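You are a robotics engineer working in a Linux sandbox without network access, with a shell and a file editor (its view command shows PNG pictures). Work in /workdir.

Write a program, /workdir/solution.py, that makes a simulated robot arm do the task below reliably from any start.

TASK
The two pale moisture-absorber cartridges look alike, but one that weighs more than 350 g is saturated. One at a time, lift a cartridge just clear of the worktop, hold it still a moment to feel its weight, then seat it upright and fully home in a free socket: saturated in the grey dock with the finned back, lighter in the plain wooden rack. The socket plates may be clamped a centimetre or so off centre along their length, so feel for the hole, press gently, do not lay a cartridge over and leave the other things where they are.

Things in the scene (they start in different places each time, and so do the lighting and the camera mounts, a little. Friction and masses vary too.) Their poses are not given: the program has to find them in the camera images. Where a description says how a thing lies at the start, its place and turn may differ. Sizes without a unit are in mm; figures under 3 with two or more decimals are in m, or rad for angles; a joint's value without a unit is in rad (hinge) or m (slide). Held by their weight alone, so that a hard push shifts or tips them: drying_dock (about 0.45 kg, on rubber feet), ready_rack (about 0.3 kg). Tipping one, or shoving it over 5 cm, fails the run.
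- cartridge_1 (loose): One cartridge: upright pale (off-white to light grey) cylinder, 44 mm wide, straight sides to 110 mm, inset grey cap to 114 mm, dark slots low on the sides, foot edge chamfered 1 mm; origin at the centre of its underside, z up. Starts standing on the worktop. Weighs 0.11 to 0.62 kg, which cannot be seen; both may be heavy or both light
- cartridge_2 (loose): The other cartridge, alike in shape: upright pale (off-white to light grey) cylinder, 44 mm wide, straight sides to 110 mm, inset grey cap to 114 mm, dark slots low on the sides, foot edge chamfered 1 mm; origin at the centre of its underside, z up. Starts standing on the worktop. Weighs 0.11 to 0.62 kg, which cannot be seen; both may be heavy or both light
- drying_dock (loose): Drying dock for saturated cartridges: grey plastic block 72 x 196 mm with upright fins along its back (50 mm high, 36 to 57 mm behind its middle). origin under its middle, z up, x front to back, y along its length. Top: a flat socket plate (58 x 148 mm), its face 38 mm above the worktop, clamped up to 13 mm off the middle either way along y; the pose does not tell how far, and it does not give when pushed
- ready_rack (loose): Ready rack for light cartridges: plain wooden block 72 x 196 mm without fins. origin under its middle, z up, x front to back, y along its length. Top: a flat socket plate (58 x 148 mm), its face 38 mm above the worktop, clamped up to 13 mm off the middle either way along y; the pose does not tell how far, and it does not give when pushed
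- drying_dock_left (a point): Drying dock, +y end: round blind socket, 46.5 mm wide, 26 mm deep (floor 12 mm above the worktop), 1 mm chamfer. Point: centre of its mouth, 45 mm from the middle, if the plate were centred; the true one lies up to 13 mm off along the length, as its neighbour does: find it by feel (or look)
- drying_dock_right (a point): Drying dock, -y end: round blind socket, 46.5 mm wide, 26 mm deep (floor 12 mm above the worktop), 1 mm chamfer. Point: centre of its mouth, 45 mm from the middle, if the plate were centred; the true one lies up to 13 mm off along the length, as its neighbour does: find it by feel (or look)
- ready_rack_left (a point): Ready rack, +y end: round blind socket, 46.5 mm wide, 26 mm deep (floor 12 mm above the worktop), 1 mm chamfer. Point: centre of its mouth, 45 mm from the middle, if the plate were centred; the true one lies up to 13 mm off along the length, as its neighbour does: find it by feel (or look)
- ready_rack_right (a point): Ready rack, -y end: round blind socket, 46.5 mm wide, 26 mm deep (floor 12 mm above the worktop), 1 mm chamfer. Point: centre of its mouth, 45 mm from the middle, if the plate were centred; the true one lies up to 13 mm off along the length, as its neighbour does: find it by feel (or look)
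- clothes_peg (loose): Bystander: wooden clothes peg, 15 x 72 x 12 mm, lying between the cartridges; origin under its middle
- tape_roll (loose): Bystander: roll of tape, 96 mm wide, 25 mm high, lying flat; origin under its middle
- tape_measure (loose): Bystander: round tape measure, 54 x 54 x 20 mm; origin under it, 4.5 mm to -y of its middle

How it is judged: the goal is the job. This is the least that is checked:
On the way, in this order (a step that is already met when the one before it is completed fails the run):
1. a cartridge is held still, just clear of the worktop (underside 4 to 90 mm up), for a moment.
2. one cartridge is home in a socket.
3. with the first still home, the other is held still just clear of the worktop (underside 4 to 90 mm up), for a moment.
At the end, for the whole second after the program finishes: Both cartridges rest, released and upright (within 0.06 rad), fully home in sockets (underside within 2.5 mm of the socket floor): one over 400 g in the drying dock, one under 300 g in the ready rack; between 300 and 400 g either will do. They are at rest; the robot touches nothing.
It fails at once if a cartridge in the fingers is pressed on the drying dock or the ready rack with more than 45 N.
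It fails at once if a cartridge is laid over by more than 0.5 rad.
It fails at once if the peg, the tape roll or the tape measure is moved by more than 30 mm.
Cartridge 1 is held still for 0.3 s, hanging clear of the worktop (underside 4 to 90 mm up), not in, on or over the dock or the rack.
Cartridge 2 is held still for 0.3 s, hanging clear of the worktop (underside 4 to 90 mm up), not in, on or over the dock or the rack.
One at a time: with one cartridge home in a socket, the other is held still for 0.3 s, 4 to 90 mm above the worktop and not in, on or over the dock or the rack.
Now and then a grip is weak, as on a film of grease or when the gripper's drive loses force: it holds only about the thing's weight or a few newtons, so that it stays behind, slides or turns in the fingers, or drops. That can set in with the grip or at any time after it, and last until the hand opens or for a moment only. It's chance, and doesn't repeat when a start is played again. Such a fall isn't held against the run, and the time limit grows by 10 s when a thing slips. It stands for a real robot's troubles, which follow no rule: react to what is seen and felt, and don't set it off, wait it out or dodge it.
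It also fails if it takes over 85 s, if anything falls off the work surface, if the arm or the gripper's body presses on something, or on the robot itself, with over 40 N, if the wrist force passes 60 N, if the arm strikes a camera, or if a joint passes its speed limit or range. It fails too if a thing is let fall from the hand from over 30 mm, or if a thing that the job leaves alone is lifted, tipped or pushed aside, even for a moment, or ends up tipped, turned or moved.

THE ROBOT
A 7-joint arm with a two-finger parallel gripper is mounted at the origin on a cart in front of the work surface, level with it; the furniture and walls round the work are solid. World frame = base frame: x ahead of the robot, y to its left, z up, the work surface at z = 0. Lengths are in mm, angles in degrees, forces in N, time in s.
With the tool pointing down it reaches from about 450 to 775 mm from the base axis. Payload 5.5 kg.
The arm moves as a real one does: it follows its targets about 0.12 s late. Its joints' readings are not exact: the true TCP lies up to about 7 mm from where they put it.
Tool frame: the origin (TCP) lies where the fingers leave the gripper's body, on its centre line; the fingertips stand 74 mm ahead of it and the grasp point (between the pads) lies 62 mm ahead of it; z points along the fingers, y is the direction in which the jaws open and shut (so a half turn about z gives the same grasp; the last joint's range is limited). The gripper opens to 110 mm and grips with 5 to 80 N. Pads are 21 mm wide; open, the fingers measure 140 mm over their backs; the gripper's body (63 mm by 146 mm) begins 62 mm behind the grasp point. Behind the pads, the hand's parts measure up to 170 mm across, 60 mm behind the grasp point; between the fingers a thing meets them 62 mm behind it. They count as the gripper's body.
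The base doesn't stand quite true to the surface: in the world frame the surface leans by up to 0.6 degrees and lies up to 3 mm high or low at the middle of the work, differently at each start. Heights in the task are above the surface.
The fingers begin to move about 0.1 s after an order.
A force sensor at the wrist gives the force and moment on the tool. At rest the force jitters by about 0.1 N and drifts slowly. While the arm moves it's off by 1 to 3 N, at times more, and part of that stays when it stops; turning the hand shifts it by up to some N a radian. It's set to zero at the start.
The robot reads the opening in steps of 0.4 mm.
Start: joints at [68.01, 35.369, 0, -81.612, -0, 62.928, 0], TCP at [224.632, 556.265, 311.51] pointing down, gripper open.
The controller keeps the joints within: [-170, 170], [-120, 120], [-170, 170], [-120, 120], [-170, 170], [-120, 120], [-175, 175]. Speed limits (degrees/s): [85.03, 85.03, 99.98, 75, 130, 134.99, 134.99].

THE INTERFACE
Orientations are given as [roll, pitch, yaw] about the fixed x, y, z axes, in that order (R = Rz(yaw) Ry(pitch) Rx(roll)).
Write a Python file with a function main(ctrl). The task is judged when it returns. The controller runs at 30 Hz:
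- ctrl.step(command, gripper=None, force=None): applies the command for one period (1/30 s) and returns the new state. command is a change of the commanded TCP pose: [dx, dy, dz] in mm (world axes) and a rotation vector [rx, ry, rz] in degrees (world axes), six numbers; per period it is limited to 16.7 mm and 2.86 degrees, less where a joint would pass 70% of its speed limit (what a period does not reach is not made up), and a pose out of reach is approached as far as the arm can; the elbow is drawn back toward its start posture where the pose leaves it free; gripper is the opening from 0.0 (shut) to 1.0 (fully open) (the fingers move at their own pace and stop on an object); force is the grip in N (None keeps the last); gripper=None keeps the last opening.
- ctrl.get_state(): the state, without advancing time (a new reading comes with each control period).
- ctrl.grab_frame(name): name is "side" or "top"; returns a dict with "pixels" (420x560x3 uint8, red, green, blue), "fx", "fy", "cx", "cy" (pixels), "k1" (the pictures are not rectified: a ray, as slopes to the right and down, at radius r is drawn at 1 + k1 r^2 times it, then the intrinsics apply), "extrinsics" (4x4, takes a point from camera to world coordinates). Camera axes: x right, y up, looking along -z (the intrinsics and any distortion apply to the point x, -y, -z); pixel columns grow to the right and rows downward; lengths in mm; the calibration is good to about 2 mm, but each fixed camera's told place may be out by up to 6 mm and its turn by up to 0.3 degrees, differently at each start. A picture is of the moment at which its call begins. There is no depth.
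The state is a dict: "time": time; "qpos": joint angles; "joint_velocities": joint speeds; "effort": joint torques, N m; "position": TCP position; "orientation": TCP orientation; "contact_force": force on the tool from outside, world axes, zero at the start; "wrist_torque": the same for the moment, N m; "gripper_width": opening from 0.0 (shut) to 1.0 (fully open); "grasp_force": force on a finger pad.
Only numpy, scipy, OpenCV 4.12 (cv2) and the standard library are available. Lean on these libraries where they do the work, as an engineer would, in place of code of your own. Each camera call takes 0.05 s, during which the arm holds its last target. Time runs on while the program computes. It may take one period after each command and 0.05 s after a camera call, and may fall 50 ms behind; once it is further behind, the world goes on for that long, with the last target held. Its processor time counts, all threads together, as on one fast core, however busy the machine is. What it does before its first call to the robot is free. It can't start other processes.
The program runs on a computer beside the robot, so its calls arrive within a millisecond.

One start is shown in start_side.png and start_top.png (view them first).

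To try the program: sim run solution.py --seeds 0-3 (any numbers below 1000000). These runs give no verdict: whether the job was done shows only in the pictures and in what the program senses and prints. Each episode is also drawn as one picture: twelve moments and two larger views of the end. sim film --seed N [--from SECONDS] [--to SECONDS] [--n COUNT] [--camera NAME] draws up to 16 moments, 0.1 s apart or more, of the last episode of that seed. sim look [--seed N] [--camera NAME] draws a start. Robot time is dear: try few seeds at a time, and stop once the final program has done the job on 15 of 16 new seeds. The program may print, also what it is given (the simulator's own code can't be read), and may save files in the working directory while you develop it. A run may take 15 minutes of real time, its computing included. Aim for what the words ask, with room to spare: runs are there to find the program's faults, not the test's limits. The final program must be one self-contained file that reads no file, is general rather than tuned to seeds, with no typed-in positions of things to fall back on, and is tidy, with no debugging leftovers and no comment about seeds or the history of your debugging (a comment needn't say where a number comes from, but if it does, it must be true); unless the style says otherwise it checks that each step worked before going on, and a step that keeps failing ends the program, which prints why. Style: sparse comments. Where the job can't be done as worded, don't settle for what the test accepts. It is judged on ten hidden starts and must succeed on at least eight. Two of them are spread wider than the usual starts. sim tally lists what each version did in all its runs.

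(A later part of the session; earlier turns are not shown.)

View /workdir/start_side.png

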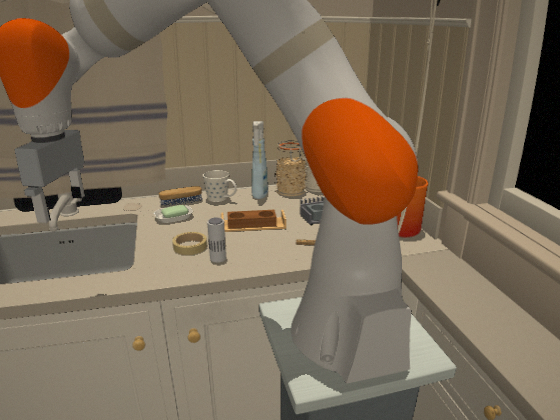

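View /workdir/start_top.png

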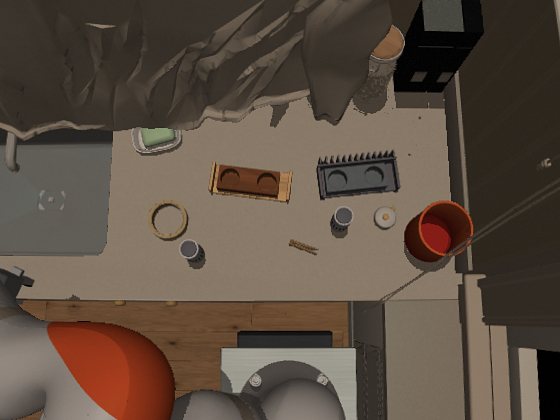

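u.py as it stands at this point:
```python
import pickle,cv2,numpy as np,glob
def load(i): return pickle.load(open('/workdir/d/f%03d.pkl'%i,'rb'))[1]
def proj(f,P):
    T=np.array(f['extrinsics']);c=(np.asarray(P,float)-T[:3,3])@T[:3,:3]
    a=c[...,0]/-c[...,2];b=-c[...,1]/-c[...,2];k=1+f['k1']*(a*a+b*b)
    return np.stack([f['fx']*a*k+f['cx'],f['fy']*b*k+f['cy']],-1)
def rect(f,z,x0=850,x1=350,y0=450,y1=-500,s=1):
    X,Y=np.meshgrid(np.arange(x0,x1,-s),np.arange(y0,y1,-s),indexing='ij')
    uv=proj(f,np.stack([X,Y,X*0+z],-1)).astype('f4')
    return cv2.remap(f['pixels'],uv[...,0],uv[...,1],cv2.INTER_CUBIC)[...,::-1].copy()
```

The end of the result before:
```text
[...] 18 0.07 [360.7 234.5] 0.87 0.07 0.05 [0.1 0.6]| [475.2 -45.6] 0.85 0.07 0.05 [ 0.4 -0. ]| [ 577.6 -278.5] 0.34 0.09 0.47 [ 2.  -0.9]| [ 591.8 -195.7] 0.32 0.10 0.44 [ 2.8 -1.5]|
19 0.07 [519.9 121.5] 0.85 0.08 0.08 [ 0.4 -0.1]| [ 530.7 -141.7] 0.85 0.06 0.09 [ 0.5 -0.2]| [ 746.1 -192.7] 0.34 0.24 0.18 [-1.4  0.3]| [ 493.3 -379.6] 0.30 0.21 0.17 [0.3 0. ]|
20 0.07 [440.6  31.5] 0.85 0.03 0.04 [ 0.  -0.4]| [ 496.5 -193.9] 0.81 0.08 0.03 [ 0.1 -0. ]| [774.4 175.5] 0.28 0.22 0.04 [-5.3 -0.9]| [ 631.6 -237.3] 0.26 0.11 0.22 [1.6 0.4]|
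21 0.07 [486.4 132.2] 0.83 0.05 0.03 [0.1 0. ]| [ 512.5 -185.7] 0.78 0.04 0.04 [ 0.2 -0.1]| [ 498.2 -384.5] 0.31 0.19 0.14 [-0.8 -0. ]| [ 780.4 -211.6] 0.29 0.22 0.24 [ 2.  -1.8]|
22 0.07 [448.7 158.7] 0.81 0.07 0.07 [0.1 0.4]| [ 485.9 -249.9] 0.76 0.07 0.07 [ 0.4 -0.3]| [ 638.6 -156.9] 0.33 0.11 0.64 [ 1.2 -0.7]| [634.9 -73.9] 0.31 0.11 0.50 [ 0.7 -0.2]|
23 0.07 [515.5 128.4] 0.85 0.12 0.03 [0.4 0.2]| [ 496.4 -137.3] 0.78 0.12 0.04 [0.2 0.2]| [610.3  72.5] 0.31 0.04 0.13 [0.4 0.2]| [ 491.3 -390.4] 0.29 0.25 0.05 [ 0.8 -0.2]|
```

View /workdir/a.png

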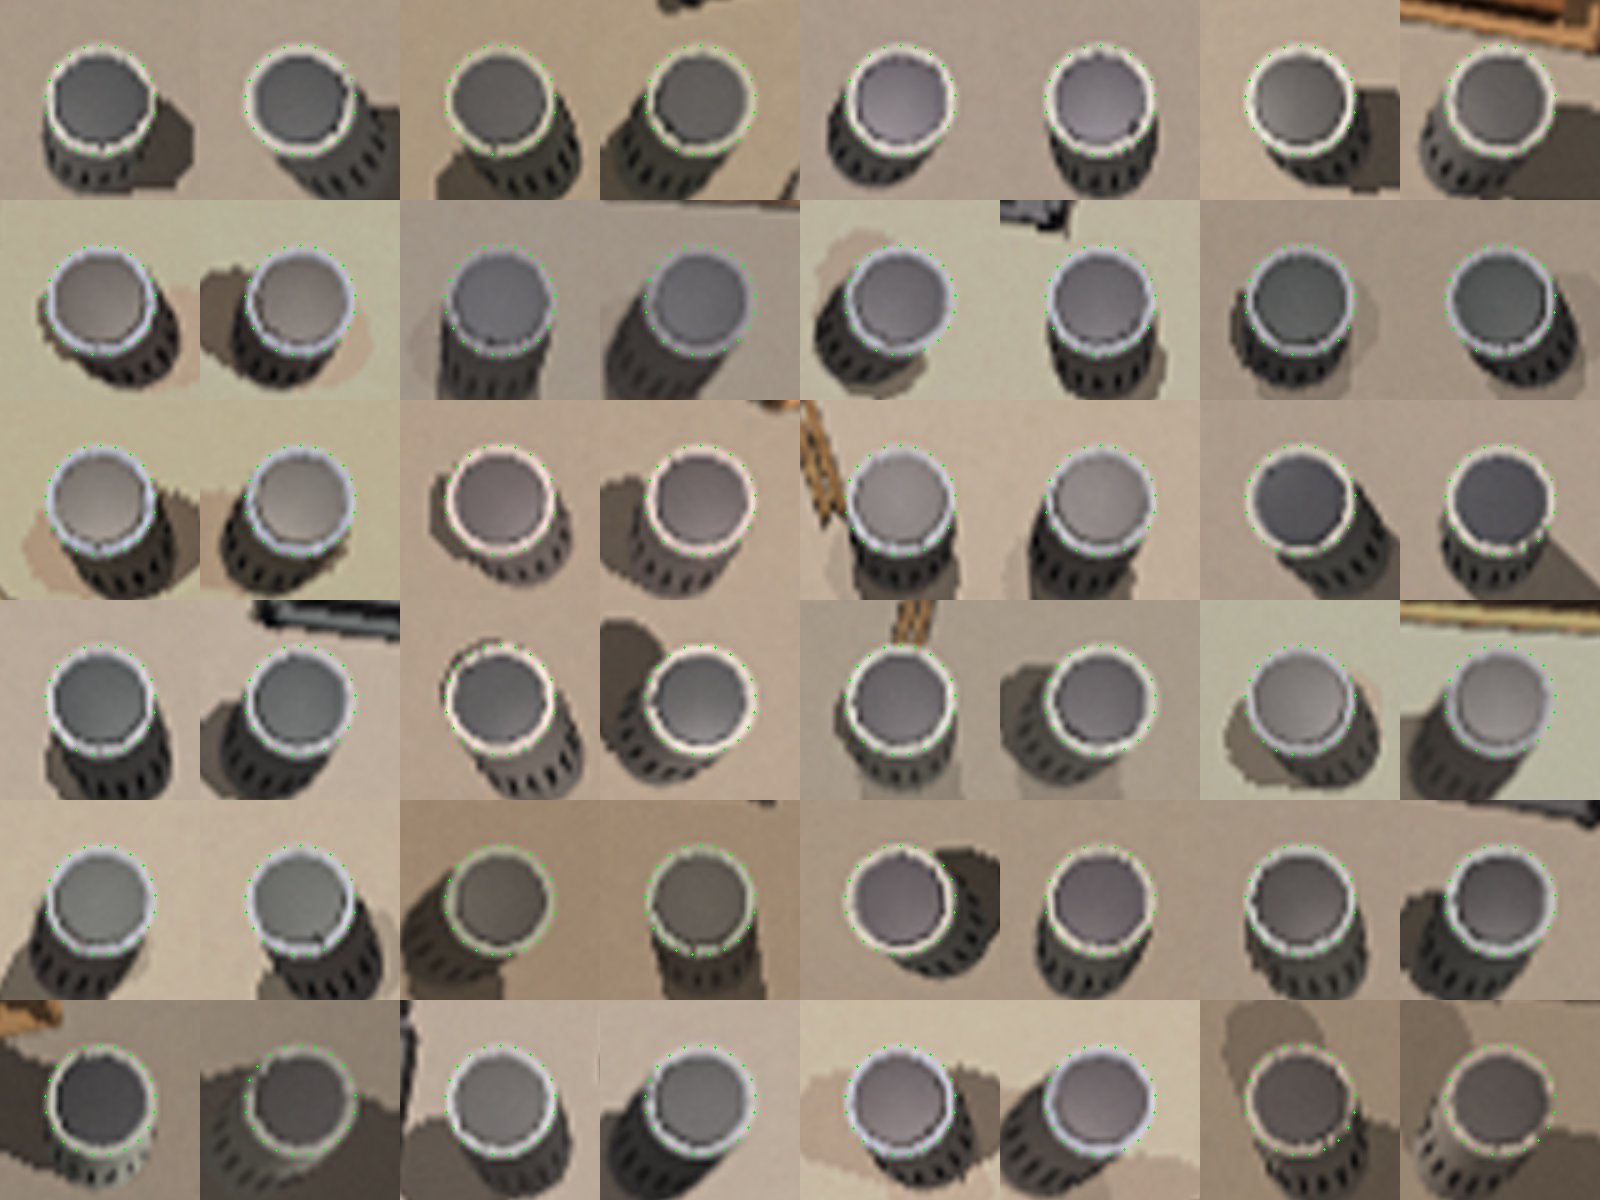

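```bash
cd /workdir; python3 -c "
from u import *
f=load(10)
a=cv2.resize(f['side']['pixels'][100:280,130:470,::-1],None,fx=5,fy=5,interpolation=cv2.INTER_CUBIC)
def draw(im,fr,x0,y0,s):
    t=np.arange(0,6.28,.15)
    for z,col in ((140,(255,0,0)),(170,(0,255,0)),(200,(0,255,255))):
        E=np.array(f['top']['extrinsics'])[:3,3];k=(E[2]-z)/(E[2]-38)
        c=E[:2]+(C-E[:2])*k;print(z,c,R*k)
        P=np.column_stack([c[0]+R*k*np.cos(t),c[1]+R*k*np.sin(t),t*0+z])
        for q in proj(fr,P): cv2.circle(im,(int((q[0]-x0+.5)*s),int((q[1]-y0+.5)*s)),2,col,-1)
r=rect(f['top'],38,x1=300)
p=r.astype(int);m=((p[...,2]>2*p[...,1])&(p[...,2]>90)).astype('u1');m[:,:700]=0;m[:300]=0
ys,xs=np.nonzero(m);print(850-ys.min(),850-ys.max(),450-xs.max())
R=(ys.max()-ys.min())/2;C=np.array([850-(ys.max()+ys.min())/2,450-xs.max()+R])
draw(a,f['side'],130,100,5)
for x in range(600,901,50):
  for y in range(-300,401,100):
    q=proj(f['side'],[x,y,0]);q=(int((q[0]-130+.5)*5),int((q[1]-100+.5)*5));cv2.circle(a,q,3,(255,0,255),-1)
    if x%100==0: cv2.putText(a,'%d,%d'%(x,y),q,0,.45,(255,0,255))
cv2.imwrite('b.png',a)
"
```

View /workdir/b.png

```text
501 370 -444
140 [ 419.64260484 -346.39931417] 60.464791091364475
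170 [ 414.97866508 -336.95793599] 58.98384729470697
200 [ 410.31472533 -327.5165578 ] 57.50290349804946
```

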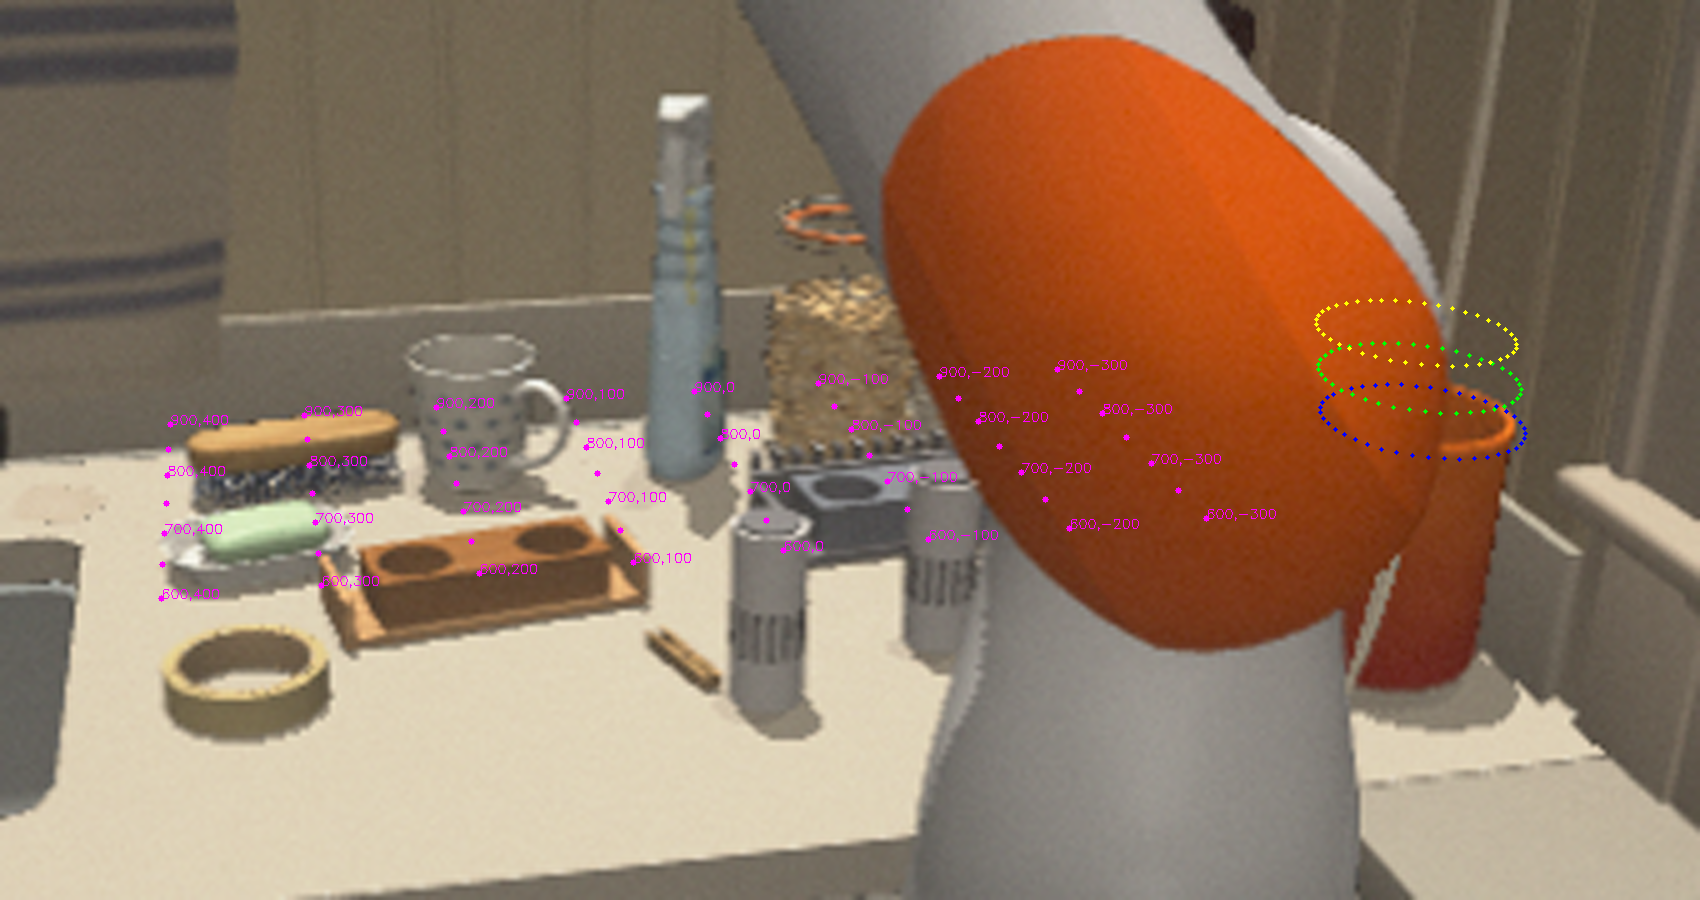

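```bash
cd /workdir; mkdir -p logs; cat > logw.txt <<'E'


_main = main
class _W:
    def __init__(s, c): s.c, s.L, s.F, s.g = c, [], [], [1.0, 0.0]
    def get_state(s): return s.c.get_state()
    def grab_frame(s, n):
        f = s.c.grab_frame(n); s.F.append((s.c.get_state()['time'], n, f)); return f
    def step(s, cmd, gripper=None, force=None):
        r = s.c.step(cmd, gripper=gripper, force=force)
        if gripper is not None: s.g[0] = gripper
        if force is not None: s.g[1] = force
        s.L.append(np.concatenate([[r['time']], r['position'], r['orientation'], r['contact_force'], r['wrist_torque'], [r['gripper_width'], r['grasp_force']], s.g, cmd, r['qpos'], r['effort']]))
        return r
def main(ctrl):
    import pickle, os
    w = _W(ctrl)
    try: _main(w)
    finally:
        n = '/workdir/logs/%03d.pkl' % len(os.listdir('/workdir/logs'))
        pickle.dump((np.array(w.L), w.F), open(n, 'wb')); print('log', n)
E
cat > plot.py <<'E'
import sys,pickle,cv2,numpy as np
L=pickle.load(open('logs/%03d.pkl'%int(sys.argv[1]),'rb'))[0]
if len(sys.argv)>2: L=L[(L[:,0]>=float(sys.argv[2]))&(L[:,0]<=float(sys.argv[3]))]
t=L[:,0];W=1800;H=170
rows=[('xy',L[:,1:3]-L[:,1:3].mean(0)),('z',L[:,3:4]),('Fxy',L[:,7:9]),('Fz',L[:,9:10]),('T',L[:,10:13]),('w',L[:,[13,15]]*110),('gf',L[:,[14,16]])]
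im=np.full((H*len(rows),W+70,3),255,'u1')
for i,(n,d) in enumerate(rows):
    lo,hi=d.min(),d.max()+1e-6;X=lambda t_:70+(t_-t[0])/(t[-1]-t[0])*W;Y=lambda v:i*H+H-10-(v-lo)/(hi-lo)*(H-20)
    for s in range(int(t[0])+1,int(t[-1])+1):
        cv2.line(im,(int(X(s)),i*H),(int(X(s)),i*H+H),(230,230,230));cv2.putText(im,str(s),(int(X(s)),i*H+H-1),0,.35,(90,90,90))
    for v in np.linspace(lo,hi,5): cv2.putText(im,'%.2f'%v,(15,int(Y(v))+4),0,.4,(0,0,0));cv2.line(im,(70,int(Y(v))),(W+70,int(Y(v))),(230,230,230))
    cv2.putText(im,n,(75,i*H+20),0,.6,(0,0,0))
    for k,c in zip(range(d.shape[1]),[(0,0,220),(0,150,0),(220,0,0)]): cv2.polylines(im,[np.column_stack([X(t),Y(d[:,k])]).astype('i4')],False,c,1,cv2.LINE_AA)
cv2.imwrite('p.png',im)
E
cat vis.py > exp.py; cat >> exp.py <<'E'
from scipy.spatial.transform import Rotation
DT=1/30
class Arm:
    def __init__(s,c):
        s.c=c;s.st=c.get_state();s.p=np.array(s.st['position']);s.R=Rotation.from_euler('xyz',s.st['orientation'],degrees=True)
    def tick(s,p=None,R=None,**k):
        p=s.p if p is None else p;R=s.R if R is None else R
        s.st=s.c.step(np.r_[p-s.p,(R*s.R.inv()).as_rotvec(degrees=True)],**k);s.p,s.R=p,R
    def wait(s,t,**k):
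        F=[]
        for _ in range(round(t/DT)): s.tick(**k);F.append(s.st['contact_force'])
        return np.mean(F,0)
    def move(s,p,h=None,v=280):
        p=np.array(p,float);p0,R0=s.p,s.R
        rv=np.zeros(3) if h is None else (Rotation.from_euler('xyz',[180,0,h+180],degrees=True)*R0.inv()).as_rotvec(degrees=True)
        n=int(max(1.57*np.linalg.norm(p-p0)/v,1.57*np.linalg.norm(rv)/80,.3)/DT)+1
        for i in range(1,n+1):
            a=.5-.5*np.cos(np.pi*i/n);s.tick(p0+a*(p-p0),Rotation.from_rotvec(a*rv,degrees=True)*R0)
def main(ctrl):
    np.set_printoptions(precision=2,suppress=True)
    f=ctrl.grab_frame('top');cs=sorted([c[0] for c in find_cartridges(f)[:2]],key=lambda c:-c[1]);c=cs[0]
    a=Arm(ctrl)
    def say(n):
        a.wait(.3);F=a.wait(.4);print(n,'%.1f'%a.st['time'],F,a.st['position']-a.p,'%.1f %.1f'%(a.st['gripper_width']*110,a.st['grasp_force']))
    a.move([*c,215],0);say('above');a.move([*c,134],v=120);say('down')
    a.wait(1.2,gripper=0,force=20);say('grip');a.wait(.8,gripper=.8);a.move(a.p,90)
    a.wait(1.2,gripper=0,force=20);say('grip');a.wait(.8,gripper=.8);a.move([*c,215],30);a.move([380,450,230]);say('park')
    f=ctrl.grab_frame('top');print(c,[x[0] for x in find_cartridges(f)[:2]])
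    a.move([*c,215],0);a.move([*c,134],v=120);say('down');a.wait(1.2,gripper=0,force=50);say('grip')
    for v in (10,30,100):
        a.move([*c,149],v=v);say('up');a.move([*c,138],v=v);say('dip')
    a.move([*c,190],v=100);say('up');a.move([c[0],c[1]-80,190],v=200);say('side');a.move([*c,190],v=200);say('back');a.move([*c,138],v=100);say('dip')
    f0=a.wait(.2)
    while a.st['contact_force'][2]-f0[2]<12 and a.p[2]>125: a.tick(a.p-[0,0,.15])
    say('press')
    a.move(a.p+[1.5,0,0],v=3);say('shear')
    a.wait(.8,gripper=.8);say('open');a.move([*c,215])
E
cat exp.py logw.txt > dev.py; sim run dev.py --seeds 0-1; python3 plot.py 0
```

View /workdir/p.png

```text
seed 0: ran (43.21 s, 0.24 s of it while the program computed)
  peaks (forces smoothed over 0.04 s; joint_speed as a share of its limit): {'wrist_N': 31.32, 'joint_speed': 0.5}
  printed:
    above 3.3 [ 1.2  -1.13 -0.34] [-0.03  0.07  0.02] 110.2 0.0
    down 5.0 [ 1.02 -1.25 -0.21] [-0.01  0.01  0.01] 110.2 0.0
    grip 6.9 [ 0.79 -1.01  0.64] [-0.    0.01  0.03] 42.8 19.9
    grip 11.4 [-0.79 -0.24 -3.12] [-0.12 -0.04 -0.12] 42.8 20.0
    park 15.4 [ 0.94 -0.62 -0.09] [-0.03  0.01 -0.  ] 87.8 0.0
    [524.67 268.47] [array([465.85,  16.3 ]), array([530.87, 263.41])]
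    down 18.7 [ 1.35 -1.15  0.08] [-0.02  0.02  0.  ] 87.8 0.0
    grip 20.6 [ 1.08 -1.21  1.53] [-0.05  0.01  0.  ] 42.4 49.9
    up 23.7 [ 1.27 -1.05 -3.45] [-0.09 -0.02 -0.09] 42.4 49.9
    dip 26.1 [ 1.13 -1.07 -3.16] [-0.11 -0.03 -0.1 ] 42.4 49.9
    up 27.4 [ 1.11 -1.46 -3.59] [-0.14 -0.04 -0.13] 42.4 49.9
    dip 28.7 [ 1.02 -1.05 -3.13] [-0.09 -0.03 -0.08] 42.4 49.9
    up 29.7 [ 1.14 -1.33 -3.51] [-0.11 -0.06 -0.15] 42.4 49.9
    dip 30.8 [ 1.38 -0.95 -3.07] [-0.09 -0.02 -0.1 ] 42.4 49.9
    up 32.3 [ 1.31 -1.09 -3.3 ] [-0.08 -0.06 -0.1 ] 42.4 49.9
    side 33.6 [ 1.36 -0.71 -3.09] [-0.12 -0.02 -0.12] 42.4 49.9
    back 35.0 [ 1.39 -1.43 -3.01] [-0.11 -0.02 -0.13] 42.4 49.9
    dip 36.5 [ 1.04 -1.21 -2.62] [-0.12 -0.04 -0.09] 42.4 49.9
    press 38.4 [-5.07 -5.56 24.96] [0.07 0.02 0.59] 42.4 49.9
    shear 39.9 [-7.9  -3.06 27.26] [-0.07  0.17  0.64] 42.4 49.9
    open 41.4 [ 0.92 -1.    0.12] [-0.03  0.03  0.01] 87.8 0.0
    log /workdir/logs/001.pkl
seed 1: ran (44.08 s, 0.25 s of it while the program computed)
  peaks (forces smoothed over 0.04 s; joint_speed as a share of its limit): {'wrist_N': 36.61, 'joint_speed': 0.49}
  printed:
    above 3.5 [-1.44  0.39  0.08] [0.02 0.   0.03] 110.2 0.0
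    down 5.3 [-1.16  0.29  0.36] [-0.    0.03  0.03] 110.2 0.0
    grip 7.2 [-1.55 -0.7   2.94] [0.04 0.01 0.08] 42.8 20.0
    grip 11.7 [ 1.24  0.45 -0.44] [0.04 0.04 0.01] 42.8 20.0
    park 16.0 [-0.4  -0.29 -0.1 ] [-0.04  0.04  0.01] 87.8 0.0
    [523.32 199.7 ] [array([520.57, 200.46]), array([ 519.69, -135.52])]
    down 19.6 [-0.96 -0.41  0.2 ] [ 0.   -0.02 -0.02] 87.8 0.0
    grip 21.5 [-0.99 -0.24  0.23] [-0.    0.05  0.02] 42.4 50.0
    up 24.6 [-0.86  0.32 -4.96] [-0.13 -0.03 -0.16] 42.4 50.0
    dip 27.0 [-0.92  0.12 -4.87] [-0.11 -0.04 -0.14] 42.4 50.0
    up 28.3 [-1.12  0.24 -4.76] [-0.13 -0.05 -0.14] 42.4 50.0
    dip 29.6 [-0.79  0.55 -4.92] [-0.13 -0.02 -0.12] 42.4 50.0
    up 30.6 [-1.35  0.18 -4.76] [-0.11 -0.05 -0.14] 42.4 50.0
    dip 31.6 [-1.21  0.05 -4.68] [-0.11 -0.07 -0.14] 42.4 50.0
    up 33.2 [-1.44 -0.01 -4.73] [-0.14 -0.05 -0.17] 42.4 50.0
    side 34.5 [-0.92  0.02 -4.78] [-0.12 -0.02 -0.13] 42.4 50.0
    back 35.9 [-1.39 -0.2  -4.8 ] [-0.15 -0.01 -0.17] 42.4 50.0
    dip 37.4 [-1.14 -0.15 -4.46] [-0.15 -0.03 -0.14] 42.4 50.0
    press 39.3 [-6.01 -3.74 24.07] [ 0.15 -0.05  0.53] 42.4 50.0
    shear 40.8 [-11.23  -3.21  30.02] [-0.09 -0.01  0.59] 42.4 50.0
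    open 42.3 [-1.1   0.08  0.33] [-0.04 -0.   -0.01] 87.8 0.0
    log /workdir/logs/000.pkl
seed 0 drawn, picture: /workdir/pics/film_26_0.png
seed 1 drawn, picture: /workdir/pics/film_26_1.png
2 run
```

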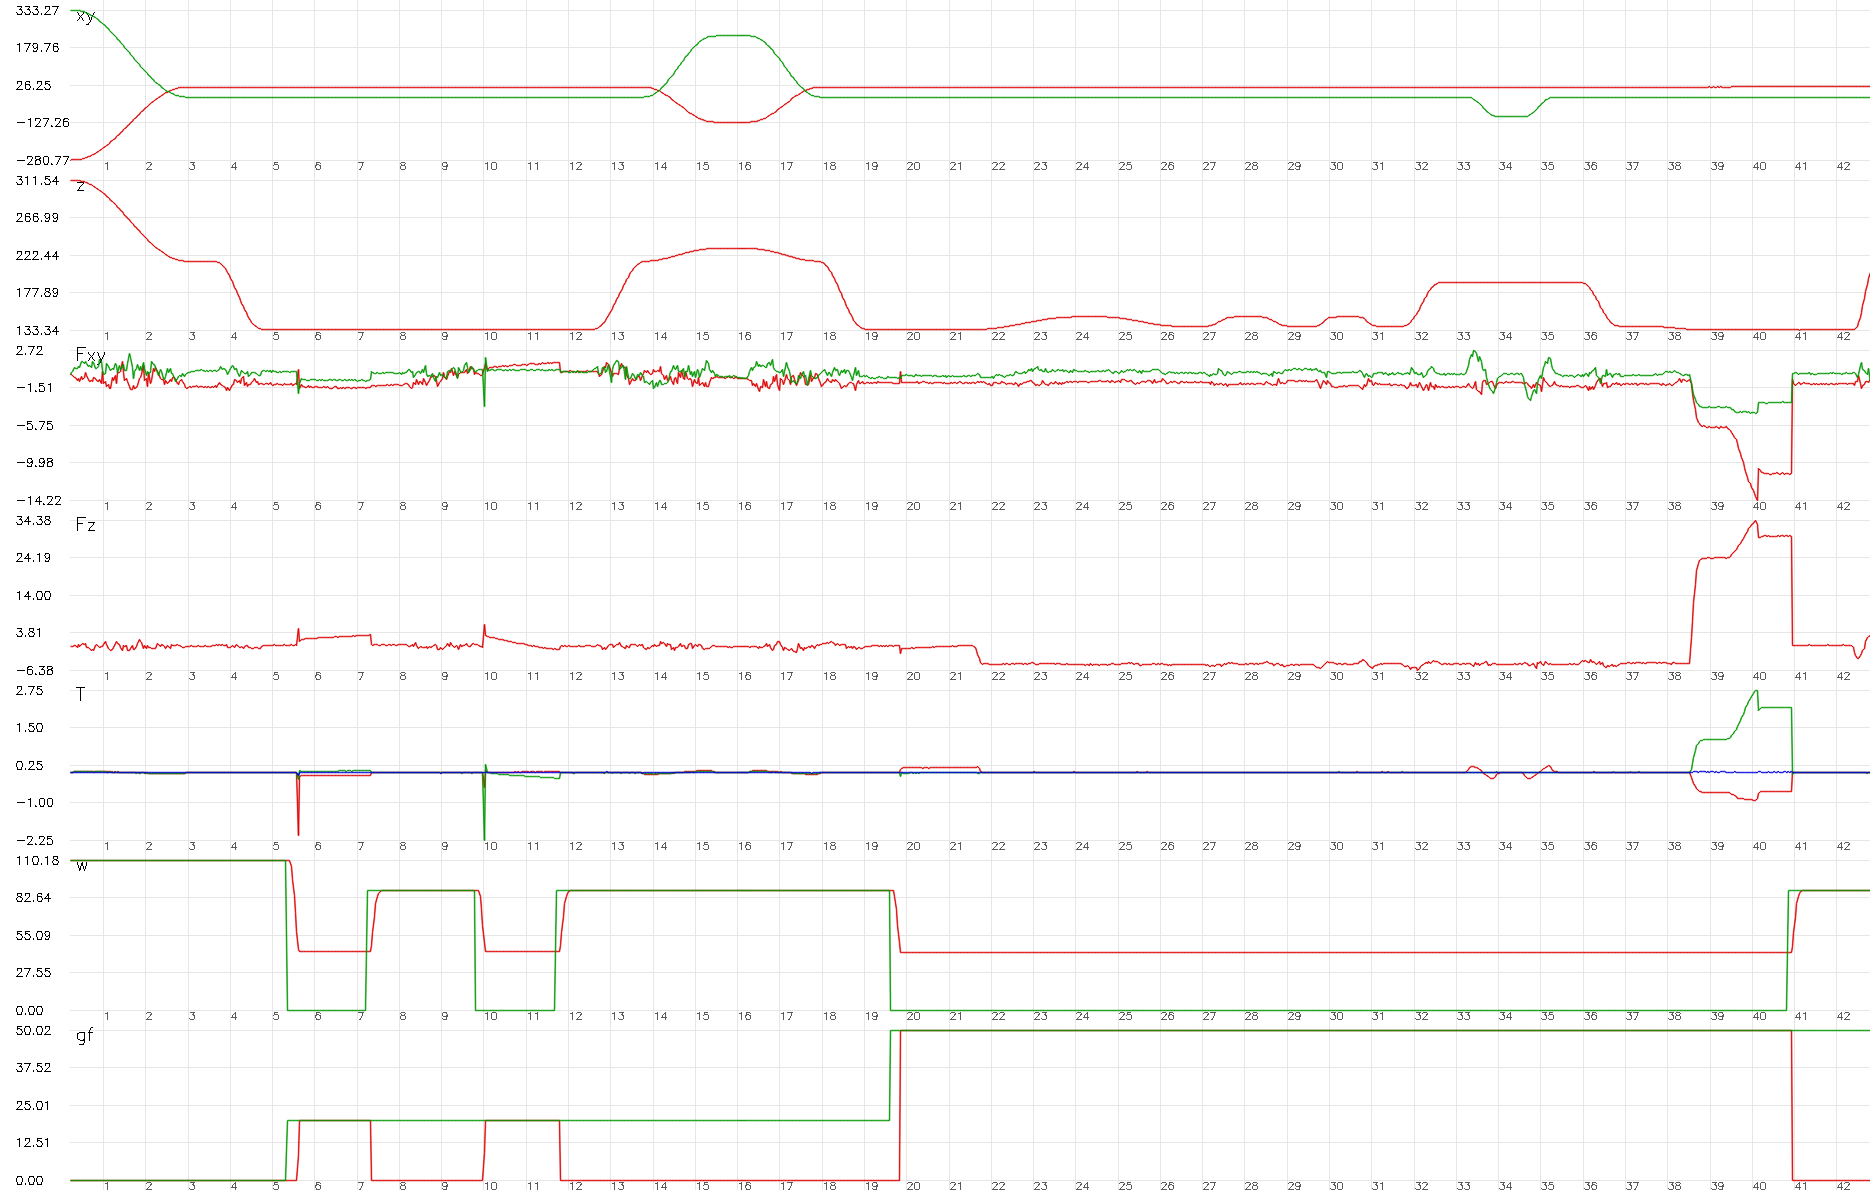

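```bash
cd /workdir; python3 -c "
import pickle,numpy as np
np.set_printoptions(precision=3,suppress=True,linewidth=200)
for n in (0,1):
    L=pickle.load(open('logs/%03d.pkl'%n,'rb'))[0]
    i=np.argmax(L[:,9]>8);b=L[i-40:i-5,7:13].mean(0)
    d=L[i-3:i+72:3,7:13]-b
    print(np.column_stack([L[i-3:i+72:3,[0,3]],d]))
    m=d[:,2]>20;print(np.linalg.lstsq(d[m][:,[0,2]],d[m,4],rcond=None)[0],np.linalg.lstsq(d[m][:,[1,2]],d[m,3],rcond=None)[0])
    print('noise',L[20:70,7:13].std(0),L[i-30:i-5,7:13].std(0))
"
```

View /workdir/pics/film_26_0.png

```text
[[ 38.517 134.2     0.379  -0.039  -0.056   0.004  -0.011  -0.009]
 [ 38.617 134.004  -1.986  -2.257  16.434  -0.374   0.49    0.015]
 [ 38.717 133.9    -4.38   -3.436  27.117  -0.616   0.969   0.012]
 [ 38.817 133.898  -4.877  -3.768  28.418  -0.666   1.069   0.017]
 [ 38.917 133.899  -4.984  -3.717  28.502  -0.669   1.086   0.01 ]
 [ 39.017 133.884  -4.977  -3.75   28.517  -0.671   1.091   0.02 ]
 [ 39.117 133.889  -4.968  -3.746  28.633  -0.67    1.087   0.006]
 [ 39.217 133.909  -5.084  -3.676  28.626  -0.674   1.096   0.01 ]
 [ 39.317 133.882  -4.96   -3.81   28.642  -0.673   1.093   0.014]
 [ 39.417 133.91   -5.115  -3.771  28.741  -0.675   1.107   0.011]
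 [ 39.517 133.898  -5.567  -4.045  29.45   -0.728   1.221   0.011]
 [ 39.617 133.899  -6.374  -4.335  30.75   -0.823   1.423   0.005]
 [ 39.717 133.915  -7.888  -4.232  32.569  -0.877   1.708   0.002]
 [ 39.817 133.929  -9.543  -4.168  34.481  -0.901   2.033   0.001]
 [ 39.917 133.926 -11.072  -4.255  36.582  -0.911   2.352  -0.008]
 [ 40.017 133.966 -12.078  -4.294  37.812  -0.933   2.613  -0.012]
 [ 40.117 133.951 -13.174  -4.301  37.787  -0.873   2.721  -0.005]
 [ 40.217 133.953 -10.025  -3.193  34.422  -0.642   2.143   0.01 ]
 [ 40.317 133.933 -10.2    -3.273  34.583  -0.642   2.153   0.009]
 [ 40.417 133.966 -10.25   -3.209  34.461  -0.652   2.153   0.008]
 [ 40.517 133.922 -10.181  -3.213  34.447  -0.644   2.159   0.014]
 [ 40.617 133.934 -10.125  -3.159  34.552  -0.648   2.158   0.013]
 [ 40.717 133.948 -10.07   -3.134  34.553  -0.647   2.157   0.009]
 [ 40.817 133.939 -10.213  -3.195  34.556  -0.638   2.156   0.012]
 [ 40.917 133.957 -10.162  -3.147  34.453  -0.64    2.154   0.013]]
[-0.201  0.003] [ 0.148 -0.005]
noise [0.754 0.601 0.719 0.018 0.017 0.005] [0.212 0.157 0.125 0.004 0.004 0.004]
[[ 37.608 134.365   0.153  -0.315  -0.392  -0.01   -0.005  -0.001]
 [ 37.708 134.045  -2.03   -1.959  11.634  -0.322   0.44    0.01 ]
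 [ 37.808 133.99   -5.334  -3.721  24.657  -0.722   1.074   0.011]
 [ 37.908 133.938  -6.109  -4.282  27.28   -0.832   1.256   0.004]
 [ 38.008 133.991  -6.183  -4.209  27.557  -0.85    1.273  -0.001]
 [ 38.108 133.97   -6.321  -4.251  27.701  -0.855   1.272   0.01 ]
 [ 38.208 133.964  -6.245  -4.237  27.666  -0.854   1.277   0.014]
 [ 38.308 133.917  -6.219  -4.305  27.617  -0.857   1.285   0.004]
 [ 38.408 133.951  -6.197  -4.369  27.724  -0.862   1.277   0.013]
 [ 38.508 133.979  -6.354  -4.329  27.705  -0.86    1.283   0.01 ]
 [ 38.608 133.971  -6.665  -4.389  28.146  -0.889   1.355   0.006]
 [ 38.708 133.955  -7.435  -4.613  29.349  -0.999   1.548   0.002]
 [ 38.808 133.999  -8.652  -4.925  30.862  -1.076   1.798  -0.005]
 [ 38.908 134.01  -10.002  -5.026  32.854  -1.103   2.123  -0.005]
 [ 39.008 133.983  -8.603  -3.083  30.103  -0.681   1.827  -0.008]
 [ 39.108 133.988  -8.967  -2.198  29.951  -0.559   1.857  -0.005]
 [ 39.208 133.975  -9.098  -1.921  29.981  -0.48    1.877  -0.013]
 [ 39.308 133.97   -9.018  -1.852  29.869  -0.457   1.879  -0.007]
 [ 39.408 133.982  -9.063  -1.829  29.927  -0.45    1.878  -0.015]
 [ 39.508 134.001  -9.101  -1.828  29.911  -0.454   1.882  -0.009]
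 [ 39.608 133.986  -9.036  -1.761  30.022  -0.453   1.891  -0.012]
 [ 39.708 133.964  -9.133  -1.819  29.942  -0.457   1.892  -0.016]
 [ 39.808 133.975  -9.077  -1.88   29.91   -0.453   1.89   -0.019]
 [ 39.908 133.98   -9.165  -1.888  30.087  -0.448   1.891  -0.006]
 [ 40.008 134.004  -9.176  -1.816  29.98   -0.446   1.885  -0.011]]
[-0.219 -0.003] [ 0.176 -0.004]
noise [0.892 0.944 0.437 0.032 0.034 0.004] [0.159 0.172 0.135 0.007 0.005 0.003]
```

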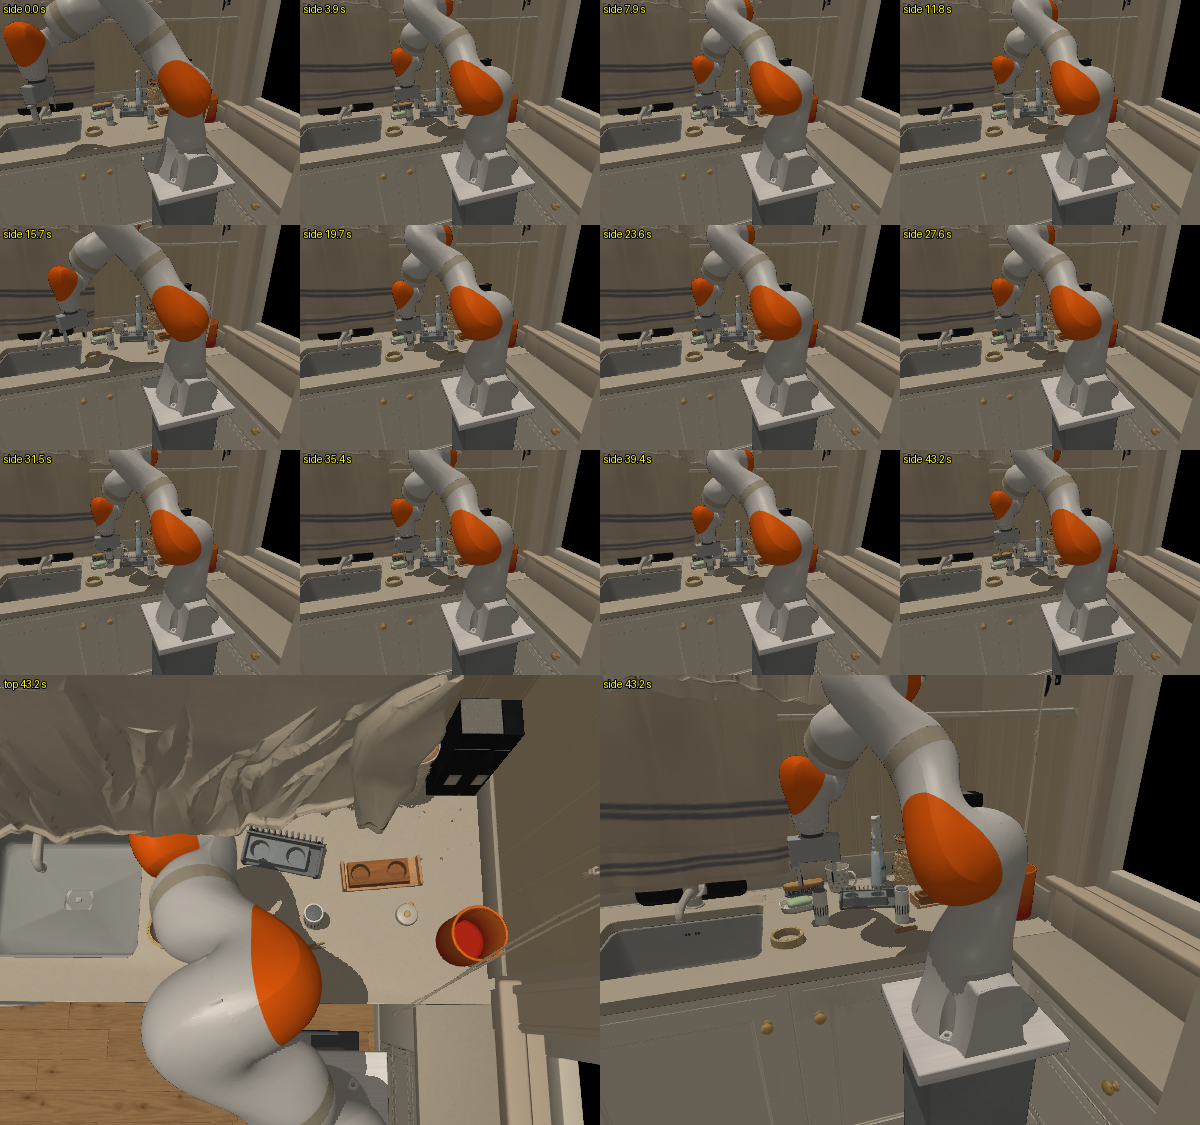

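```bash
cd /workdir; python3 - <<'E'
s=open('exp.py').read()
a=s.index("    a.move([*c,215],0);say('above')")
s=s[:a]+'''    a.move([*c,215],0);a.move([*c,138],v=120);say('down')
    for w in np.arange(110,36,-2): a.tick(gripper=w/110,force=10)
    a.wait(.2,gripper=0);say('grip')
    a.move([*c,144],v=20);say('up')
    for v,g in ((.2,10),(.6,10),(.3,16)):
        f0=a.wait(.2,force=g);pk=0
        while a.st['contact_force'][2]-f0[2]<2 and a.p[2]>125: a.tick(a.p-[0,0,v])
        a.tick(a.p+[0,0,3*v])
        for _ in range(12): a.tick();pk=max(pk,a.st['contact_force'][2]-f0[2])
        print('peak',v,g,pk);say('press');a.move(a.p+[0,0,4],v=20);a.wait(.2)
    a.move(a.p+[0,0,-7],v=10);say('slide');a.wait(.5,gripper=.7);a.move([*c,215])
'''
open('exp.py','w').write(s)
E
cat exp.py logw.txt > dev.py; sim run dev.py --seeds 2-4; python3 plot.py 2 3 17
```

View /workdir/p.png

```text
seed 2: ran (19.61 s, 0.12 s of it while the program computed)
  peaks (forces smoothed over 0.04 s; joint_speed as a share of its limit): {'wrist_N': 36.59, 'joint_speed': 0.37}
  printed:
    down 4.5 [-0.22 -0.52  0.42] [ 0.04 -0.02  0.01] 110.2 0.0
    grip 6.7 [-0.03 -0.16  0.23] [ 0.05 -0.02  0.01] 42.8 10.0
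    up 7.9 [-0.81 -0.25 -2.75] [ 0.   -0.06 -0.04] 42.8 10.0
    peak 0.2 10 23.241867827990102
    press 10.3 [-1.86 -1.46  7.84] [ 0.07 -0.06  0.11] 42.8 10.0
    peak 0.6 10 23.630451326459195
    press 12.5 [-0.4  -0.64 -2.78] [-0.01 -0.07 -0.06] 42.8 10.0
    peak 0.3 16 32.412383545040655
    press 15.0 [-1.88 -2.28  8.97] [ 0.03 -0.09  0.11] 42.8 16.0
    slide 17.3 [-3.19 -6.25 36.03] [ 0.42 -0.16  0.53] 42.8 16.0
    log /workdir/logs/004.pkl
seed 3: ran (20.23 s, 0.12 s of it while the program computed)
  peaks (forces smoothed over 0.04 s; joint_speed as a share of its limit): {'wrist_N': 36.63, 'joint_speed': 0.33}
  printed:
    down 5.2 [-0.26 -0.31 -0.23] [-0.02  0.   -0.03] 110.2 0.0
    grip 7.3 [-0.1   0.24  0.16] [ 0.03 -0.01  0.01] 42.8 10.0
    up 8.5 [ 0.11 -0.53 -3.17] [-0.05 -0.03 -0.07] 42.8 10.0
    peak 0.2 10 16.82069172646998
    press 11.0 [-0.95  0.17  1.74] [-0.01  0.03  0.01] 42.8 10.0
    peak 0.6 10 23.144911010461144
    press 13.2 [-0.01 -0.51 -3.24] [-0.03 -0.01 -0.07] 42.8 10.0
    peak 0.3 16 33.112705121490556
    press 15.6 [-3.43 -1.49 10.91] [ 0.05 -0.1   0.18] 42.8 16.0
    slide 18.0 [-5.41 -1.5  35.79] [ 0.43 -0.04  0.71] 42.8 16.0
    log /workdir/logs/002.pkl
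seed 4: ran (20.27 s, 0.12 s of it while the program computed)
  peaks (forces smoothed over 0.04 s; joint_speed as a share of its limit): {'wrist_N': 35.54, 'joint_speed': 0.32}
  printed:
    down 5.2 [0.42 1.24 0.16] [-0.02  0.01 -0.02] 110.2 0.0
    grip 7.4 [0.43 2.05 1.18] [-0.01  0.05  0.01] 42.8 10.0
    up 8.6 [ 0.74  1.61 -4.97] [-0.14  0.02 -0.11] 42.8 10.0
    peak 0.2 10 21.45132810255326
    press 11.0 [-1.51  1.22  4.56] [-0.09  0.08  0.06] 42.8 10.0
    peak 0.6 10 22.438641829668505
    press 13.2 [ 0.57  1.36 -4.49] [-0.15  0.01 -0.11] 42.8 10.0
    peak 0.3 16 34.331464200622236
    press 15.7 [-3.12  0.06 10.95] [-0.08 -0.07  0.15] 42.8 16.0
    slide 18.0 [-6.3   0.   33.71] [0.29 0.   0.65] 42.8 16.0
    log /workdir/logs/003.pkl
seed 2 drawn, picture: /workdir/pics/film_29_2.png
seed 3 drawn, picture: /workdir/pics/film_29_3.png
seed 4 drawn, picture: /workdir/pics/film_29_4.png
3 run
```

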